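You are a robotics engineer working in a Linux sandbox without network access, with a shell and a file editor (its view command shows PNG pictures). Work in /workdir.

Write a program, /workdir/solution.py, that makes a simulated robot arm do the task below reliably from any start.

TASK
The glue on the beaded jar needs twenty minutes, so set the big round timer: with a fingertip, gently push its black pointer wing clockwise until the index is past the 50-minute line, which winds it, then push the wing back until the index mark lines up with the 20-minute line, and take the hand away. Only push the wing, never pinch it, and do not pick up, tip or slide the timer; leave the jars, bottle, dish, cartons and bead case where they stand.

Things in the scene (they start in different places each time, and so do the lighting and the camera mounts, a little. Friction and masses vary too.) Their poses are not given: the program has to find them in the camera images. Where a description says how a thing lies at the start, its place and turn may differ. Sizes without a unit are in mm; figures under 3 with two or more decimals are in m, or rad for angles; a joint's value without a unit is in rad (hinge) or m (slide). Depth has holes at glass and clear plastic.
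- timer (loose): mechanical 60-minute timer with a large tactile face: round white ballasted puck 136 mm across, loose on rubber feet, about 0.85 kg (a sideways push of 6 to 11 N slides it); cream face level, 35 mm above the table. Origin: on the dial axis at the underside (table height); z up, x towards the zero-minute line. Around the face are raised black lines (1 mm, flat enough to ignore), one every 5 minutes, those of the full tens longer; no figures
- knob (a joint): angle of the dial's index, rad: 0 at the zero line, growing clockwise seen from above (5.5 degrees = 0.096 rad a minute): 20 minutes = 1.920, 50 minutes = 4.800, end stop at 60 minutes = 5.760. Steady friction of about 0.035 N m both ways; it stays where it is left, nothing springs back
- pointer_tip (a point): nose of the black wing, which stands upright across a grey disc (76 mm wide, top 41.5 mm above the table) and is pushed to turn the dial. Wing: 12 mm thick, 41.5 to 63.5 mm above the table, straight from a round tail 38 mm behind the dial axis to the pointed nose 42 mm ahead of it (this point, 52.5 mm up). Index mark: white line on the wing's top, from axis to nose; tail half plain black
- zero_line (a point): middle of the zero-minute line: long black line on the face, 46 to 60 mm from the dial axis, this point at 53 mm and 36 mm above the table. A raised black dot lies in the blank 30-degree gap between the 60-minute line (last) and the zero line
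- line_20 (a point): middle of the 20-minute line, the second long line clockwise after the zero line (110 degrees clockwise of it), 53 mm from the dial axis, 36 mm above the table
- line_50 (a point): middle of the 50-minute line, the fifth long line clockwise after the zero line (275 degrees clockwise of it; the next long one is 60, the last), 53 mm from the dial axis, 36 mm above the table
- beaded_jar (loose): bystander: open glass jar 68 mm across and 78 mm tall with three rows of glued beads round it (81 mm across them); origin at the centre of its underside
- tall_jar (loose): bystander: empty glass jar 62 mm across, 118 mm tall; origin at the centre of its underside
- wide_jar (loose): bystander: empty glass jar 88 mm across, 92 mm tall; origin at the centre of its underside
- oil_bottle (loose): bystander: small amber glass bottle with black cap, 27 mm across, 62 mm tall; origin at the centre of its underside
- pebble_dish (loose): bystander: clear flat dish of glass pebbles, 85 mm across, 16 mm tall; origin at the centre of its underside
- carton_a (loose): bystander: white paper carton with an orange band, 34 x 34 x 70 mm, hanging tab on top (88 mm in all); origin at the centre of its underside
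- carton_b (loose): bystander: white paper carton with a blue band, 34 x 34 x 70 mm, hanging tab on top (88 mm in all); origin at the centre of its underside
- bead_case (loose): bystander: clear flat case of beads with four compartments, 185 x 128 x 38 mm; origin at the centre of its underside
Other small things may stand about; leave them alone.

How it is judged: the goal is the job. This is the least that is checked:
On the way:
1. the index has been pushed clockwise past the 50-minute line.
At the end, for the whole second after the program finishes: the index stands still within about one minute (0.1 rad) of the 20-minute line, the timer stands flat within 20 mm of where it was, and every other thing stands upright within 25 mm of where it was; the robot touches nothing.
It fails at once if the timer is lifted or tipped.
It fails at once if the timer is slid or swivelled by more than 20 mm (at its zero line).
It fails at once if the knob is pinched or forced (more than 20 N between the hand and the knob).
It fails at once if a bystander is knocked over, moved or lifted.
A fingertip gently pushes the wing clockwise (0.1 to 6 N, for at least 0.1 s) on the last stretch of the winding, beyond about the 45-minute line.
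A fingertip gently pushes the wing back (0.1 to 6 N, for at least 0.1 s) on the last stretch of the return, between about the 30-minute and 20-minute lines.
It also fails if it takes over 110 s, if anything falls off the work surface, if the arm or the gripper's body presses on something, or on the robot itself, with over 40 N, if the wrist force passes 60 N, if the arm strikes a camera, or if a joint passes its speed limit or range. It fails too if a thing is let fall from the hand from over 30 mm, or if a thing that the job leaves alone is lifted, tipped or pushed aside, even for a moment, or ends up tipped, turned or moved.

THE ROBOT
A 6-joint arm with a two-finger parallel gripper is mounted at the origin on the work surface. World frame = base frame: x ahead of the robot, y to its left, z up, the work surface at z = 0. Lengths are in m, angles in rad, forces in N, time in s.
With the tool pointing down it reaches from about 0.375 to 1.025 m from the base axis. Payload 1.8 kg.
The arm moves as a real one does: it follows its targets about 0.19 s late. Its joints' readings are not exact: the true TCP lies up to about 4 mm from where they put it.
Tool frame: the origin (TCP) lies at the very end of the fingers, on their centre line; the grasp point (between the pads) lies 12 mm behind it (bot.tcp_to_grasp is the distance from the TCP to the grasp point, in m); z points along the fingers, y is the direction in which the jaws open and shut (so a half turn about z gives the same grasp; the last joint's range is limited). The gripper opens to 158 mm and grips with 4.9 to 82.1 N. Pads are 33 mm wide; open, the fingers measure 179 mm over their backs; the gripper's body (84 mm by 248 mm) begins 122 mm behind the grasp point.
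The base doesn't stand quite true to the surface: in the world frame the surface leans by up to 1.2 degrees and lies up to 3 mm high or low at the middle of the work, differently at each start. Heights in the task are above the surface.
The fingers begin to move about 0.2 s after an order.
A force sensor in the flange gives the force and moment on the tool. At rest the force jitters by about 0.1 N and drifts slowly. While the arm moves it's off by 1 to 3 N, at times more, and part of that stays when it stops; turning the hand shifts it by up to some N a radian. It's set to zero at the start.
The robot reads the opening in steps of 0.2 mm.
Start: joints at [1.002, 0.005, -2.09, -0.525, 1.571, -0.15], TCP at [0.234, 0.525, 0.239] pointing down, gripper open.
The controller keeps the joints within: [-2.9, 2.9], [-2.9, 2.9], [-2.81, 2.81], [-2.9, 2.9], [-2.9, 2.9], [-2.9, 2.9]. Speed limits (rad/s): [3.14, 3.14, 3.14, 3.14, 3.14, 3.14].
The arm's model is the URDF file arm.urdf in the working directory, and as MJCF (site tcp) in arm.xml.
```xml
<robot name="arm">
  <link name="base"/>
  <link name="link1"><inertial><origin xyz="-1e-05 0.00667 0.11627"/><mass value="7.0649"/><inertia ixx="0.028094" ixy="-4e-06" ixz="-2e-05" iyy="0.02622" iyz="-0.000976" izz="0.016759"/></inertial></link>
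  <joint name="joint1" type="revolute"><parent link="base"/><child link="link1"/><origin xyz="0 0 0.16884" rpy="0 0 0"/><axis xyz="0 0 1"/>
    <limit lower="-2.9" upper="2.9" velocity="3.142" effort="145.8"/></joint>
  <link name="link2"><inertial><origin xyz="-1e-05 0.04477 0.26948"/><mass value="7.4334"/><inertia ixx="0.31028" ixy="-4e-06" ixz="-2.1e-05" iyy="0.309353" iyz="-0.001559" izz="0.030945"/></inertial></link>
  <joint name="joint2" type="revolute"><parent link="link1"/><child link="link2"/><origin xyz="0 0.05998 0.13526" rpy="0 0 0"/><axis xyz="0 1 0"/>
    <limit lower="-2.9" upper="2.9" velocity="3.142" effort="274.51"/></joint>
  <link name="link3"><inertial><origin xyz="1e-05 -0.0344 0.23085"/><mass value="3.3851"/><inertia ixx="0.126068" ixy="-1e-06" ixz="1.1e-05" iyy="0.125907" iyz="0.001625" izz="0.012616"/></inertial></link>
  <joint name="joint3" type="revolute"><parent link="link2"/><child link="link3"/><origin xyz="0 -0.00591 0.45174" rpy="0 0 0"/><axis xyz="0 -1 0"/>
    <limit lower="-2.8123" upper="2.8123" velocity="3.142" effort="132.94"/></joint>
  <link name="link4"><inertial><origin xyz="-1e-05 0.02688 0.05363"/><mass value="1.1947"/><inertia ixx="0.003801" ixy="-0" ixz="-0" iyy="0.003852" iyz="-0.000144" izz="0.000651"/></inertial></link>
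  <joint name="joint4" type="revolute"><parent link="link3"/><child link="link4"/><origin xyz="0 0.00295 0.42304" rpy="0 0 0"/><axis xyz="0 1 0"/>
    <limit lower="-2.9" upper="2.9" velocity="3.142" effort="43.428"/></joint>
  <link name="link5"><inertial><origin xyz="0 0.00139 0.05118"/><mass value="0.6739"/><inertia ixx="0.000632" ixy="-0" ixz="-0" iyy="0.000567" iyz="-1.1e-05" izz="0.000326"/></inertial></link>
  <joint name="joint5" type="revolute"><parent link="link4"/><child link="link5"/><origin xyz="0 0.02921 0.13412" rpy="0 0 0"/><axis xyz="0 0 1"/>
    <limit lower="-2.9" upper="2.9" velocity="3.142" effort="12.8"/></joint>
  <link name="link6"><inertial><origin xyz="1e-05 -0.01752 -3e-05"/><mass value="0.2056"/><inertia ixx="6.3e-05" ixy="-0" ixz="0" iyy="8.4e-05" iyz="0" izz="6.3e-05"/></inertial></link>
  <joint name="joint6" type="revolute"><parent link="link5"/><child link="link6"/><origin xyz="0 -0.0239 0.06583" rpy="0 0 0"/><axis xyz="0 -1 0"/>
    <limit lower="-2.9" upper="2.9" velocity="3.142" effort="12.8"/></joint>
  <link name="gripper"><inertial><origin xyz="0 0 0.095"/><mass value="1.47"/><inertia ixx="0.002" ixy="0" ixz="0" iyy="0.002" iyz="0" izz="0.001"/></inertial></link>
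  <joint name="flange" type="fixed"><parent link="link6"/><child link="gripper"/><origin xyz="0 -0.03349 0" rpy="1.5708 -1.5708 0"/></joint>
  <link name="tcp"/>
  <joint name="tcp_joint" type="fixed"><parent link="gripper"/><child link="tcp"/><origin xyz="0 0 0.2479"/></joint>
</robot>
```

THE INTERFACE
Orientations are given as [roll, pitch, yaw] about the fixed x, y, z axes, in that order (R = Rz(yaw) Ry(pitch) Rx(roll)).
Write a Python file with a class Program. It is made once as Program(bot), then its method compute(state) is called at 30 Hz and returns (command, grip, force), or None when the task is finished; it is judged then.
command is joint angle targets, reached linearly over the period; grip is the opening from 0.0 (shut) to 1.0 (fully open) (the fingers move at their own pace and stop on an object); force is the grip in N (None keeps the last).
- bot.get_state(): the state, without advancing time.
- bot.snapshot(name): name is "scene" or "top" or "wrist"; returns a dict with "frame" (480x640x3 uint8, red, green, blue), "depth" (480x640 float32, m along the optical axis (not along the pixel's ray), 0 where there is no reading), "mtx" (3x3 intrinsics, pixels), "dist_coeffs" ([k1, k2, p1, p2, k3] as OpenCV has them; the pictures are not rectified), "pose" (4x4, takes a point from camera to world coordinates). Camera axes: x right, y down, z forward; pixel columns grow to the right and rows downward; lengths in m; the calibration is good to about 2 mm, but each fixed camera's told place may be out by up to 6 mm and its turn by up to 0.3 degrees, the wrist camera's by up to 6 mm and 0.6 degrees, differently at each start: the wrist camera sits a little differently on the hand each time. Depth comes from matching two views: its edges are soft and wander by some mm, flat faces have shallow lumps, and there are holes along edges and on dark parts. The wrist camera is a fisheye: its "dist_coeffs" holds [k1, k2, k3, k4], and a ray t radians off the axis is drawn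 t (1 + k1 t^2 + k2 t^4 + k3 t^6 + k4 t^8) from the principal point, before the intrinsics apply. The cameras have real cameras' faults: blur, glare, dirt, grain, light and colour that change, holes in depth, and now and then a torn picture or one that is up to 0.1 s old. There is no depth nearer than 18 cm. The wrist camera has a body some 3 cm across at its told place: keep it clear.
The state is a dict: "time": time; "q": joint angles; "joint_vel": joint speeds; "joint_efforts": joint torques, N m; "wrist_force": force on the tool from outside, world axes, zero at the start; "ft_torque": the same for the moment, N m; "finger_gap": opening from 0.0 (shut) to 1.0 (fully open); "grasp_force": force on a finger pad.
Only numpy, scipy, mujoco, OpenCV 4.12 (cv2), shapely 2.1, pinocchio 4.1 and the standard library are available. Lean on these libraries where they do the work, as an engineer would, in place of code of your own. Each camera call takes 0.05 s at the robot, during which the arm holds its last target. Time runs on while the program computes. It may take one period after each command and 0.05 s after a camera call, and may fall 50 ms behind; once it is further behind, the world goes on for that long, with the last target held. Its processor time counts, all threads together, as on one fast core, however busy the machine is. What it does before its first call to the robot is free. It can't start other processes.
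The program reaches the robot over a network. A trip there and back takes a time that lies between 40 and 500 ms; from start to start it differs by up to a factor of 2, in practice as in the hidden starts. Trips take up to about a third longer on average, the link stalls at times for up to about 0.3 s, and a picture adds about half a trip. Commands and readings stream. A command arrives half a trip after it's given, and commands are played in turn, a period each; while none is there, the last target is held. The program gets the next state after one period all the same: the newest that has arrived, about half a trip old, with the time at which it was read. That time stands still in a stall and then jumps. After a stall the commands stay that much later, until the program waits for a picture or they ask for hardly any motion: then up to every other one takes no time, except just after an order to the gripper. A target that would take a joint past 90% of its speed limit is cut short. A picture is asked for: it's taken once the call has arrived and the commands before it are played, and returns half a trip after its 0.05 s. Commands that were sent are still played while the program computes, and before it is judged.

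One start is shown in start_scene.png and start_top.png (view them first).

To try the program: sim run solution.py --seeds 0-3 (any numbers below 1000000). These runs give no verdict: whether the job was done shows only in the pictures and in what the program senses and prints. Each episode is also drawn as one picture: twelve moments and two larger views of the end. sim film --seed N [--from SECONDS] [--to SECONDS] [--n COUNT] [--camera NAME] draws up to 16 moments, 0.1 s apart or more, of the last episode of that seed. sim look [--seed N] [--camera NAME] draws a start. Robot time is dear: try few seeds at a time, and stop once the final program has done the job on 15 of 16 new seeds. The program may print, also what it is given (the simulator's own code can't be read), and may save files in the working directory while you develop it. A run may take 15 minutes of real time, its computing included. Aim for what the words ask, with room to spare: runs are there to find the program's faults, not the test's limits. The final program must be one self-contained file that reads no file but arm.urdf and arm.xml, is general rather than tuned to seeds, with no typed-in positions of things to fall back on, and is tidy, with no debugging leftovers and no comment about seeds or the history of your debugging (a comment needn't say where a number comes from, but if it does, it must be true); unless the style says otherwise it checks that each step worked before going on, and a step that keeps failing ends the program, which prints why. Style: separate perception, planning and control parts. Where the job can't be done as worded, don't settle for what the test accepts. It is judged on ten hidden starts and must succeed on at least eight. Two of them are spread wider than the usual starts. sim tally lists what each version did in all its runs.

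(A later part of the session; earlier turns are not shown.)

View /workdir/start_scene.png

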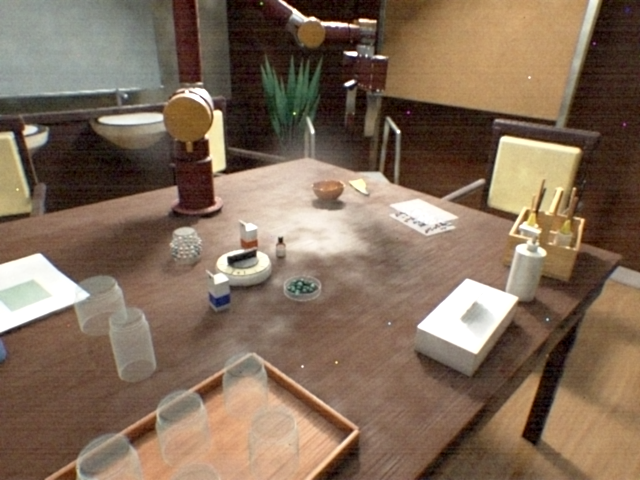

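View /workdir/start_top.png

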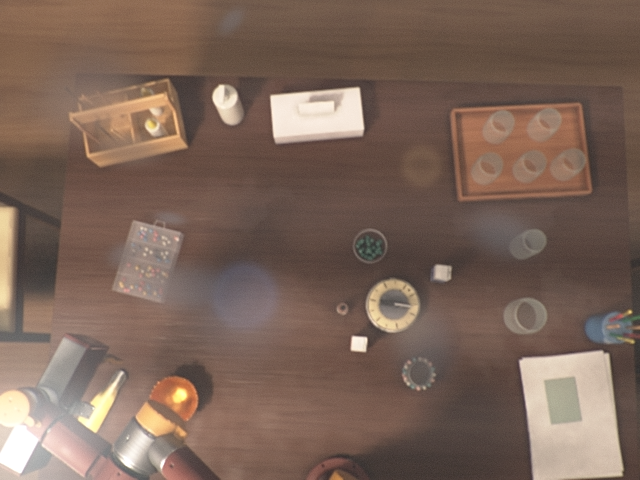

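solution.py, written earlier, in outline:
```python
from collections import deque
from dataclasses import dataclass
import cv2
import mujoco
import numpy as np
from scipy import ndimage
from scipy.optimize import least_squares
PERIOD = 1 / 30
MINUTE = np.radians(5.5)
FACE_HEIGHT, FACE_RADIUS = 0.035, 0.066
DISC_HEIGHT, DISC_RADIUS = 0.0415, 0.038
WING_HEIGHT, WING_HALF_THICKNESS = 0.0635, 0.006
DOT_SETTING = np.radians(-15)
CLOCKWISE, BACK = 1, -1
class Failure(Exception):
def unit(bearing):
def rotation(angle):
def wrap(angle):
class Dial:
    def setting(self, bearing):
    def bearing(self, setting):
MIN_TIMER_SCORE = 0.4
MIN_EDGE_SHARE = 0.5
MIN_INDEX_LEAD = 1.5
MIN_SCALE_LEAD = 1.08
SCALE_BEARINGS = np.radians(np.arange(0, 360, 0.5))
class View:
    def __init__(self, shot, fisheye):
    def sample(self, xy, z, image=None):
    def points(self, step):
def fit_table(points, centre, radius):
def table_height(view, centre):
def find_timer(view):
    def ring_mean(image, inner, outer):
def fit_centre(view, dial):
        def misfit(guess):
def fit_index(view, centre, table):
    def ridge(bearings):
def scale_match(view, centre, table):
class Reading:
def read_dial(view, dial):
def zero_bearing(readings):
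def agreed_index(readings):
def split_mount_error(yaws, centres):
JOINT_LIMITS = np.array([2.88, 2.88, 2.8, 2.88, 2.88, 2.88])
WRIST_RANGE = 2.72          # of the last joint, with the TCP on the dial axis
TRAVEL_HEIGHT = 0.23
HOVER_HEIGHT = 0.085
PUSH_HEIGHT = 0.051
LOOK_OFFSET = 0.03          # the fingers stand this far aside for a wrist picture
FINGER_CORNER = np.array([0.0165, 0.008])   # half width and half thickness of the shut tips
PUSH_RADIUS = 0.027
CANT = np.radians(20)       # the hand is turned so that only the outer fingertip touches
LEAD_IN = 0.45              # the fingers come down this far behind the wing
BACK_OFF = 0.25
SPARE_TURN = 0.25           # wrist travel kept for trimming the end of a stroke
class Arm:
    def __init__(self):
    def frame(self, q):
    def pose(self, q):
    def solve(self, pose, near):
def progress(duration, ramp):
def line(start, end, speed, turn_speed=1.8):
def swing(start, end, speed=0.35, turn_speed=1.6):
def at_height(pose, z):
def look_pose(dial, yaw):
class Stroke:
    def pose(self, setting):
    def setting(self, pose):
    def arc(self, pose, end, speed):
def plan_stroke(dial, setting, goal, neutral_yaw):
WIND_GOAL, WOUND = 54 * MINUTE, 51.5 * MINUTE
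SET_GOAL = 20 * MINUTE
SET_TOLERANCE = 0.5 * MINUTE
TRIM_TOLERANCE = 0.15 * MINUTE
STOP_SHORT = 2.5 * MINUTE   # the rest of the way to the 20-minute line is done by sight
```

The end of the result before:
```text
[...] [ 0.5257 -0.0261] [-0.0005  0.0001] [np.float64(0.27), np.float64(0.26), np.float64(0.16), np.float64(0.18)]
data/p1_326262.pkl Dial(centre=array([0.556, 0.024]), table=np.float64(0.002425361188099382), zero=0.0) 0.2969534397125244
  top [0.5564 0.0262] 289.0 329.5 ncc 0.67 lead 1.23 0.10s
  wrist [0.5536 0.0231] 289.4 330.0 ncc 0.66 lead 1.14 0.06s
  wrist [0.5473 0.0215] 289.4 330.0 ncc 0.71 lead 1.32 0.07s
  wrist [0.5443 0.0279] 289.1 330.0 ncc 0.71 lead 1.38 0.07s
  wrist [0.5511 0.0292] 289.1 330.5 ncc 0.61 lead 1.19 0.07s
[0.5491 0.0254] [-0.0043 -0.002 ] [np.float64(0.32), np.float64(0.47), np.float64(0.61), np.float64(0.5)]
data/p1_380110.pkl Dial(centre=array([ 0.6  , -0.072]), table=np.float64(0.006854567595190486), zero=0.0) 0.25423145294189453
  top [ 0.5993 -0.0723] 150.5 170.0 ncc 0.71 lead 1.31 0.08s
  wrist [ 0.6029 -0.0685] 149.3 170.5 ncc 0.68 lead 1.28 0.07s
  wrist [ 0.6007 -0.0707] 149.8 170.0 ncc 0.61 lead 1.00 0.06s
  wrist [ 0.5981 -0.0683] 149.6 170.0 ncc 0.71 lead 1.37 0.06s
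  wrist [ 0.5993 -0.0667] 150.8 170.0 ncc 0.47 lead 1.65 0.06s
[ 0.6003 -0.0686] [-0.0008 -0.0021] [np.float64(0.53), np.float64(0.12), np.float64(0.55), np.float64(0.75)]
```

```bash
cd /workdir; cat > wrap.txt <<'E'

import pickle
_P=Program
class _Bot:
    def __init__(s,b): s.b=b; s.shots=[]; s.p=None
    def get_state(s): return s.b.get_state()
    def snapshot(s,n):
        x=s.b.snapshot(n); s.shots.append((n,x,s.p.motion.pose.copy(),len(s.p.log))); return x
class Program(_P):
    def __init__(s,bot):
        s.log=[]; b=_Bot(bot); b.p=s; super().__init__(b)
    def glance(s,k):
        r=yield from super().glance(k)
        print('   t %.1f half %d hand %.2f seen %s'%(s.motion.state['time'],round(k.half/np.pi)%2,k.setting(s.motion.pose)/MINUTE,r and round(r/MINUTE,2))); return r
    def compute(s,st):
        r=super().compute(st); s.log.append((st,s.motion.pose.copy()))
        if r is None:
            v0=View(s.bot.shots[0][1],False); d=find_timer(v0); r0=read_dial(v0,d)
            for i in range(2):
                r1=read_dial(View(s.bot.snapshot('top'),False),d); z=SCALE_BEARINGS[r1.scale.argmax()]
                print('TOP min',r1.index and round(wrap(z-r1.index)/MINUTE,2),'shift',np.round((r1.centre-r0.centre)*1e3,1),'swivel',np.degrees(wrap(z-SCALE_BEARINGS[r0.scale.argmax()])).round(1))
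            pickle.dump((s.bot.shots,s.log,vars(s.dial),s.mount_error),open('data/d_%d.pkl'%int(abs(v0.pose[0,3])*1e6),'wb'))
        return r
E
cat > c.py <<'E'
import pickle,glob,os,sys
from solution import *
arm=Arm(); plots=[]; rows=[]
for f in sorted(glob.glob('data/d_*'),key=os.path.getmtime)[-int(sys.argv[1]):]:
    shots,log,d,me=pickle.load(open(f,'rb')); d=Dial(**d)
    P=np.array([arm.pose(s['q']) for s,p in log]); C=np.array([p for s,p in log]); F=np.array([s['wrist_force'] for s,p in log])
    low=ndimage.minimum_filter1d(abs(C[:,2]-d.table-PUSH_HEIGHT)<1e-4,41)>0
    R=np.linalg.norm(P[:,:2]-d.centre,axis=1); Rc=np.linalg.norm(C[low][0,:2]-d.centre); Z=P[:,2]-d.table-PUSH_HEIGHT
    Fm=ndimage.median_filter(F,(5,1)); rise=np.linalg.norm(Fm-np.roll(Fm,25,0),axis=1)
    print(f,d.centre.round(3),'dz %.1f %.1f dr %.1f %.1f rise %.1f'%(Z[low].min()*1e3,Z[low].max()*1e3,(R[low].min()-Rc)*1e3,(R[low].max()-Rc)*1e3,rise[low].max()))
    im=np.full((300,1900,3),255,'u1'); x=np.arange(len(P))*1900/len(P)
    for i in np.nonzero(low)[0]: im[:,int(x[i]):int(x[i])+2]=235
    Ft=np.c_[(F[:,:2]*unit(P[:,3])).sum(1),(F[:,:2]*unit(P[:,3]+np.pi/2)).sum(1),F[:,2]]
    for y,col in [(70-np.clip(Z*1e4,-69,69),(255,0,0)),(70-np.clip((R-Rc)*1e4,-69,69),(0,0,255))]+[(220-Ft[:,j]*12,c) for j,c in enumerate([(0,0,255),(0,160,0),(255,0,0)])]:
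        cv2.polylines(im,[np.c_[x,y].astype('i4')],0,col)
    im[[70,220,299]]=0; plots.append(im); row=[]
    for n,sh,pose,k in [shots[0]]+shots[6:-1][-8:]:
        v=View(sh,n=='wrist'); g=np.arange(-105,105)*.0008; xy=np.dstack(np.meshgrid(g,-g))@rotation(d.zero-np.pi/2).T+d.centre
        row.append(np.dstack([v.sample(xy,d.table+.035,sh['frame'][...,c].astype('f4')) for c in(2,1,0)]).astype('u1'))
    rows.append(np.hstack(row+[row[0]*0]*(9-len(row))))
cv2.imwrite('m2.png',np.vstack(plots)); cv2.imwrite('m.png',np.vstack(rows))
E
cat solution.py wrap.txt > dev.py; sim run dev.py --seeds 0-2; python3 c.py 3
```

View /workdir/m.png

View /workdir/m2.png

```text
seed 0: ran (55.78 s, 0.38 s of it while the program computed)
  peaks (forces smoothed over 0.04 s; joint_speed as a share of its limit): {'wrist_N': 4.49, 'joint_speed': 0.59}
  printed:
    Timer at [ 0.55  -0.013], showing 11.3 minutes.
       t 26.5 half 0 hand 54.00 seen 52.86
    Pushed to 52.9 minutes.
       t 39.3 half 1 hand 22.50 seen 22.22
       t 41.6 half 1 hand 20.68 seen 20.72
       t 43.2 half 1 hand 19.97 seen 19.81
    Pushed to 19.9 minutes.
    Done: the index is at 19.9 minutes.
    TOP min 19.46 shift [0.4 0.4] swivel 0.0
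    TOP min 19.35 shift [0.5 0.1] swivel -0.5
seed 1: ran (61.63 s, 0.42 s of it while the program computed)
  peaks (forces smoothed over 0.04 s; joint_speed as a share of its limit): {'wrist_N': 2.54, 'joint_speed': 0.58}
  printed:
    Timer at [0.618 0.14 ], showing 6.6 minutes.
       t 20.8 half 1 hand 29.20 seen 29.22
    Pushed to 29.2 minutes.
       t 34.0 half 0 hand 54.00 seen 53.98
    Pushed to 54.0 minutes.
       t 46.6 half 1 hand 22.50 seen 22.27
       t 48.7 half 1 hand 20.63 seen 20.4
       t 49.9 half 1 hand 20.23 seen 19.99
    Pushed to 20.0 minutes.
    Done: the index is at 20.0 minutes.
    TOP min 19.91 shift [2.6 0.5] swivel -0.5
    TOP min 19.9 shift [2.6 0.6] swivel -0.5
seed 2: ran (69.78 s, 0.42 s of it while the program computed)
  peaks (forces smoothed over 0.04 s; joint_speed as a share of its limit): {'wrist_N': 2.58, 'joint_speed': 0.58}
  printed:
    Timer at [0.549 0.026], showing 7.4 minutes.
       t 21.9 half 1 hand 34.15 seen 34.04
    Pushed to 34.0 minutes.
       t 34.2 half 0 hand 54.00 seen 53.76
    Pushed to 53.8 minutes.
       t 46.3 half 1 hand 24.69 seen 24.31
    Pushed to 24.3 minutes.
       t 55.5 half 0 hand 22.50 seen 22.96
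       t 57.9 half 0 hand 19.94 seen 20.04
    Pushed to 20.0 minutes.
    Done: the index is at 20.0 minutes.
    TOP min 20.09 shift [-0.8  2.5] swivel -0.5
    TOP min 20.15 shift [0.1 0.5] swivel 0.0
seed 0 drawn, picture: /workdir/pics/film_8_0.png
seed 1 drawn, picture: /workdir/pics/film_8_1.png
seed 2 drawn, picture: /workdir/pics/film_8_2.png
3 run
data/d_338482.pkl [ 0.55  -0.013] dz -4.0 0.4 dr -2.9 5.7 rise 4.6
data/d_346749.pkl [0.618 0.14 ] dz -4.3 0.6 dr -3.3 3.9 rise 5.0
data/d_326262.pkl [0.549 0.026] dz -3.6 0.6 dr -1.7 3.8 rise 3.7
```

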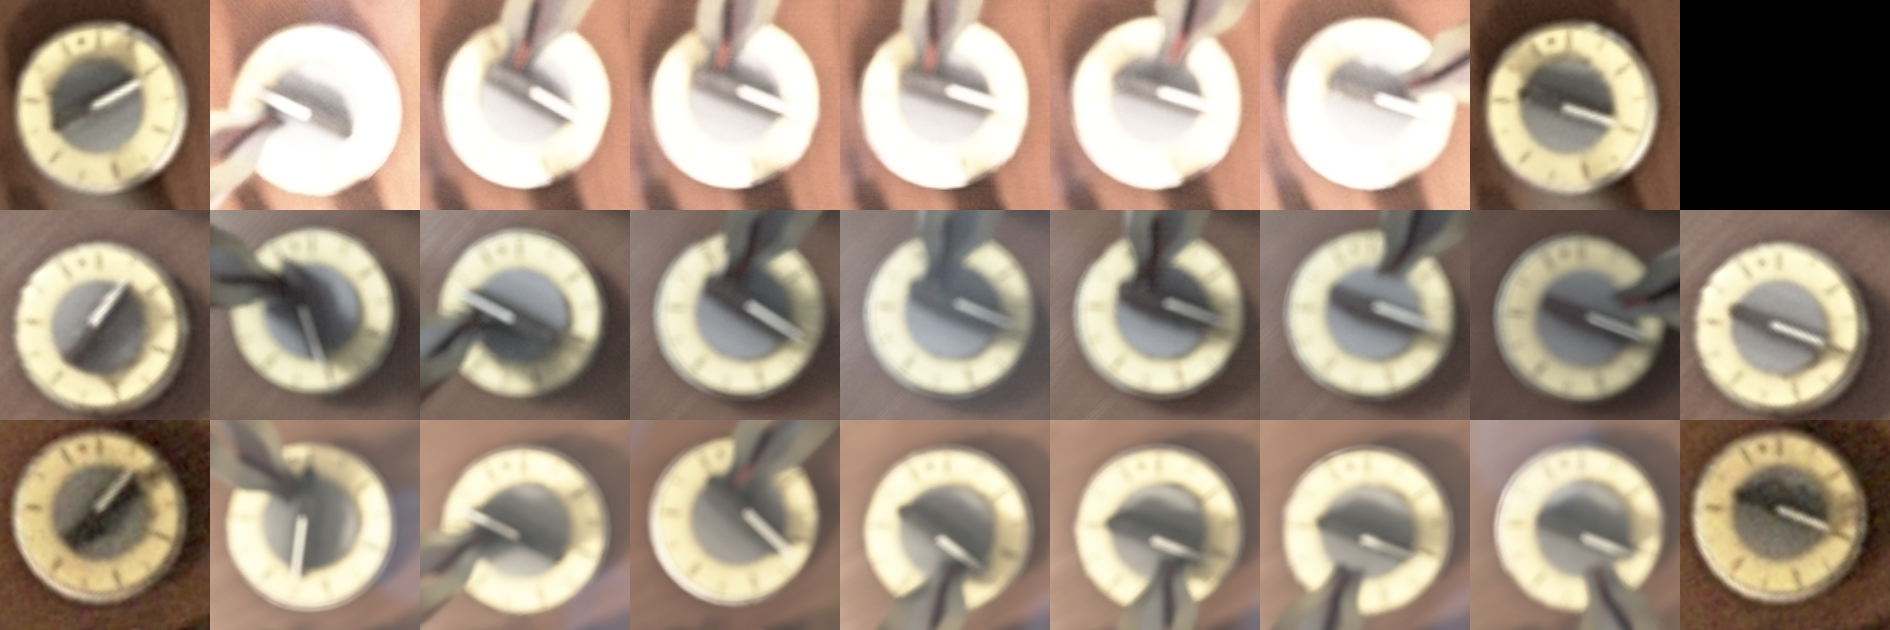

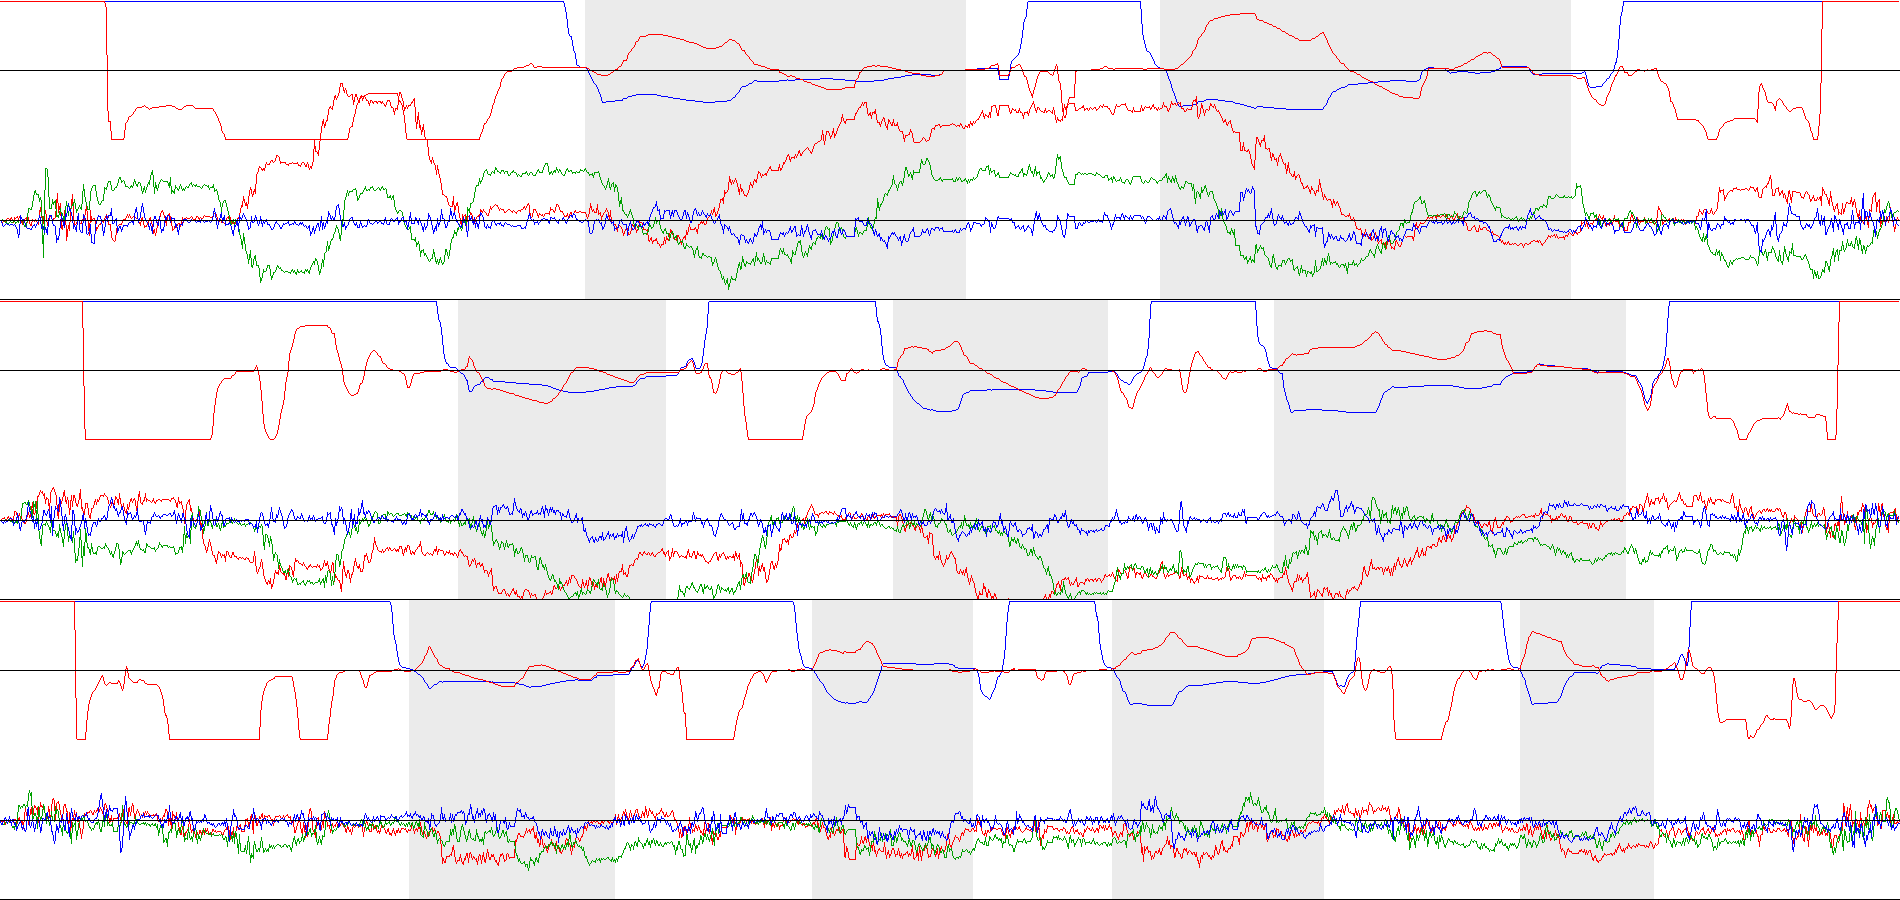

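```bash
cd /workdir; cat > e.py <<'E'
import pickle,glob,os,sys
import solution
from solution import *
np.set_printoptions(precision=1,suppress=True,linewidth=160)
last=[]
def ls(*a,**k):
    r=least_squares(*a,**k); last.append(r); return r
solution.least_squares=ls
rows=[]
for f in sorted(glob.glob('data/d_*'),key=os.path.getmtime)[-int(sys.argv[1]):]:
    shots,log,d,me=pickle.load(open(f,'rb')); d=Dial(**d); dt=find_timer(View(shots[0][1],False)); print(f); row=[]
    for i,(n,sh,pose,k) in enumerate(shots):
        v=View(sh,n=='wrist'); D=dt
        if n=='wrist': v.pose[:2,3]-=rotation(pose[3])@me; D=d
        last.clear(); r=read_dial(v,D); sh_=(abs(last[2].fun)<.002).reshape(2,-1).mean(1)
        print(' ',n,'z%.0f'%((pose[2]-d.table)*1e3),(last[2].x[:2]-d.centre)*1e3,'R %.1f share %.2f %.2f'%(last[2].x[2]*1e3,*sh_),end=' ')
        if r: print('zero %.1f ncc %.2f'%(np.degrees(wrap(SCALE_BEARINGS[r.scale.argmax()]-d.zero)),r.scale.max()),r.index and 'min %.2f off %.1f res %.2f'%(d.setting(r.index)/MINUTE,last[-1].x[0]*1e3,np.median(abs(last[-1].fun))*1e3))
        else: print(None)
        if r and i>=len(shots)-4:
            g=np.arange(-220,220)*.00034; xy=np.dstack(np.meshgrid(g,-g))@rotation(d.bearing(SET_GOAL)).T+r.centre
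            z=D.table+np.where(np.hypot(*np.meshgrid(g,g))<.042,WING_HEIGHT,.036)
            im=np.dstack([v.sample(xy,z,sh['frame'][...,c].astype('f4')) for c in(2,1,0)]).astype('u1'); im[220,::4]=(0,0,255); row.append(im)
    rows.append(np.hstack(row+[row[0]*0]*(4-len(row))))
cv2.imwrite('m.png',np.vstack(rows))
E
python3 e.py 3
```

View /workdir/m.png

View /workdir/pics/film_8_0.png

```text
data/d_338482.pkl
  top z232 [ 5.1 -0.2] R 66.3 share 0.37 0.97 zero 0.0 ncc 0.85 min 11.27 off -0.2 res 0.04
  top z232 [ 5.1 -0.1] R 66.3 share 0.41 0.98 zero 0.0 ncc 0.85 min 11.26 off -0.0 res 0.05
  top z232 [4.8 0. ] R 66.3 share 0.38 0.96 zero 0.0 ncc 0.83 min 11.25 off 0.2 res 0.05
  wrist z87 [-0.3 -1.3] R 64.6 share 0.36 0.88 zero -54.0 ncc 0.49 min 11.29 off -0.5 res 0.05
  wrist z85 [1.4 0.6] R 68.1 share 0.89 0.32 zero -173.5 ncc 0.21 min 11.55 off 2.7 res 0.11
  wrist z85 [-1.3  0.8] R 67.9 share 0.91 0.12 zero 130.5 ncc 0.22 min 11.09 off 2.9 res 0.05
  wrist z51 [-3.8  0.5] R 68.1 share 0.90 0.27 zero 91.0 ncc 0.20 min 52.76 off -1.5 res 0.20
  wrist z51 [-0.   0.8] R 67.0 share 0.88 0.28 zero -54.0 ncc 0.38 min 22.21 off 1.0 res 0.10
  wrist z51 [0.  1.2] R 67.0 share 0.89 0.28 zero -55.0 ncc 0.36 min 20.73 off 1.5 res 0.18
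  wrist z51 [-0.8 -0.8] R 66.2 share 0.59 0.49 zero -54.5 ncc 0.46 min 19.83 off -0.6 res 0.20
  wrist z85 [-0.2  1.2] R 67.1 share 0.92 0.27 zero 1.0 ncc 0.36 min 19.82 off 2.1 res 0.23
  wrist z85 [0.1 1.5] R 67.9 share 0.94 0.24 zero 32.0 ncc 0.31 min 19.93 off 3.6 res 0.21
  top z232 [5.4 0.1] R 66.1 share 0.49 0.82 zero 0.0 ncc 0.85 min 19.46 off 0.1 res 0.05
  top z232 [ 5.6 -0.2] R 66.1 share 0.41 0.84 zero -0.5 ncc 0.85 min 19.45 off -0.1 res 0.03
data/d_346749.pkl
  top z238 [-3.7 10.4] R 66.2 share 0.49 0.98 zero 0.0 ncc 0.86 min 6.59 off 1.0 res 0.15
  top z238 [-4.3  9.8] R 66.7 share 0.49 0.94 zero 0.0 ncc 0.82 min 6.60 off 1.7 res 0.18
  top z238 [-4.1 10. ] R 66.4 share 0.44 0.92 zero 0.0 ncc 0.84 min 6.64 off 1.5 res 0.14
  wrist z86 [-0.3 -0.3] R 65.9 share 0.88 0.67 zero 0.5 ncc 0.60 None
  wrist z85 [ 0.4 -0.1] R 65.8 share 0.79 0.80 zero 0.0 ncc 0.67 min 6.55 off -0.8 res 0.06
  wrist z85 [-0.2  0.3] R 65.0 share 0.93 0.49 zero 0.0 ncc 0.69 min 6.59 off 0.5 res 0.03
  wrist z51 [-0.6 -0.1] R 65.0 share 0.91 0.56 zero 0.5 ncc 0.65 min 29.22 off -0.8 res 0.06
  wrist z51 [-0.3  0. ] R 65.4 share 0.89 0.54 zero 0.5 ncc 0.64 min 53.99 off 0.3 res 0.03
  wrist z51 [-0.8  0.7] R 66.2 share 0.62 0.86 zero -0.5 ncc 0.54 min 22.27 off 1.5 res 0.04
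  wrist z51 [-0.3  0.9] R 65.9 share 0.74 0.74 zero 55.5 ncc 0.49 min 20.40 off 1.6 res 0.02
  wrist z51 [-1.1  0.9] R 66.1 share 0.64 0.81 zero 55.5 ncc 0.49 min 19.99 off 1.8 res 0.06
  wrist z85 [-0.5  0.1] R 66.1 share 0.93 0.74 zero 0.0 ncc 0.65 min 19.96 off 0.5 res 0.03
  wrist z85 [-0.8  0.4] R 66.3 share 0.76 0.86 zero 0.0 ncc 0.67 min 19.98 off 0.9 res 0.04
  top z238 [-1.1 10.9] R 64.6 share 0.92 0.53 zero -0.5 ncc 0.71 min 20.00 off -0.4 res 0.01
  top z238 [-1.1 10.9] R 64.5 share 0.92 0.52 zero -0.5 ncc 0.71 min 19.99 off -0.4 res 0.03
data/d_326262.pkl
  top z239 [ 8.6 -0.8] R 66.8 share 0.28 0.98 zero 0.0 ncc 0.79 min 7.43 off 0.3 res 0.07
  top z239 [ 8.6 -0.9] R 66.9 share 0.31 0.97 zero 0.0 ncc 0.80 min 7.39 off 0.3 res 0.13
  top z239 [ 8.8 -0.7] R 67.0 share 0.30 0.96 zero 0.0 ncc 0.81 min 7.51 off 0.3 res 0.04
  wrist z92 [ 0.1 -0. ] R 65.4 share 0.66 0.76 zero 0.0 ncc 0.74 min 7.56 off -0.8 res 0.07
  wrist z85 [-0.1  0.1] R 65.1 share 0.68 0.67 zero 0.0 ncc 0.73 min 7.40 off -0.3 res 0.01
  wrist z85 [-0.  -0.1] R 65.5 share 0.93 0.57 zero 0.0 ncc 0.69 min 7.38 off -0.3 res 0.04
  wrist z51 [ 0.  -0.3] R 65.7 share 0.88 0.39 zero 0.0 ncc 0.56 min 34.04 off 0.8 res 0.02
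  wrist z51 [ 0.4 -1. ] R 65.3 share 0.89 0.71 zero -0.5 ncc 0.66 min 53.76 off -0.0 res 0.05
  wrist z51 [-0.5  0.2] R 65.4 share 0.61 0.80 zero 0.0 ncc 0.57 min 24.31 off 1.5 res 0.02
  wrist z51 [ 0.1 -0.7] R 65.2 share 0.88 0.56 zero 0.0 ncc 0.68 min 22.96 off 0.0 res 0.11
  wrist z51 [ 0.6 -0.2] R 65.1 share 0.90 0.56 zero 0.0 ncc 0.70 min 20.05 off -0.0 res 0.15
  wrist z85 [0.  0.3] R 65.3 share 0.91 0.56 zero -0.5 ncc 0.69 min 20.02 off 0.9 res 0.04
  wrist z85 [-0.2 -0.4] R 65.0 share 0.64 0.53 zero 0.0 ncc 0.76 min 20.01 off 0.2 res 0.10
  top z239 [7.7 1.6] R 67.1 share 0.78 0.58 zero -0.5 ncc 0.58 min 20.19 off 3.0 res 0.07
  top z239 [ 8.7 -0.4] R 66.7 share 0.40 0.96 zero 0.0 ncc 0.83 min 20.15 off 0.8 res 0.03
```

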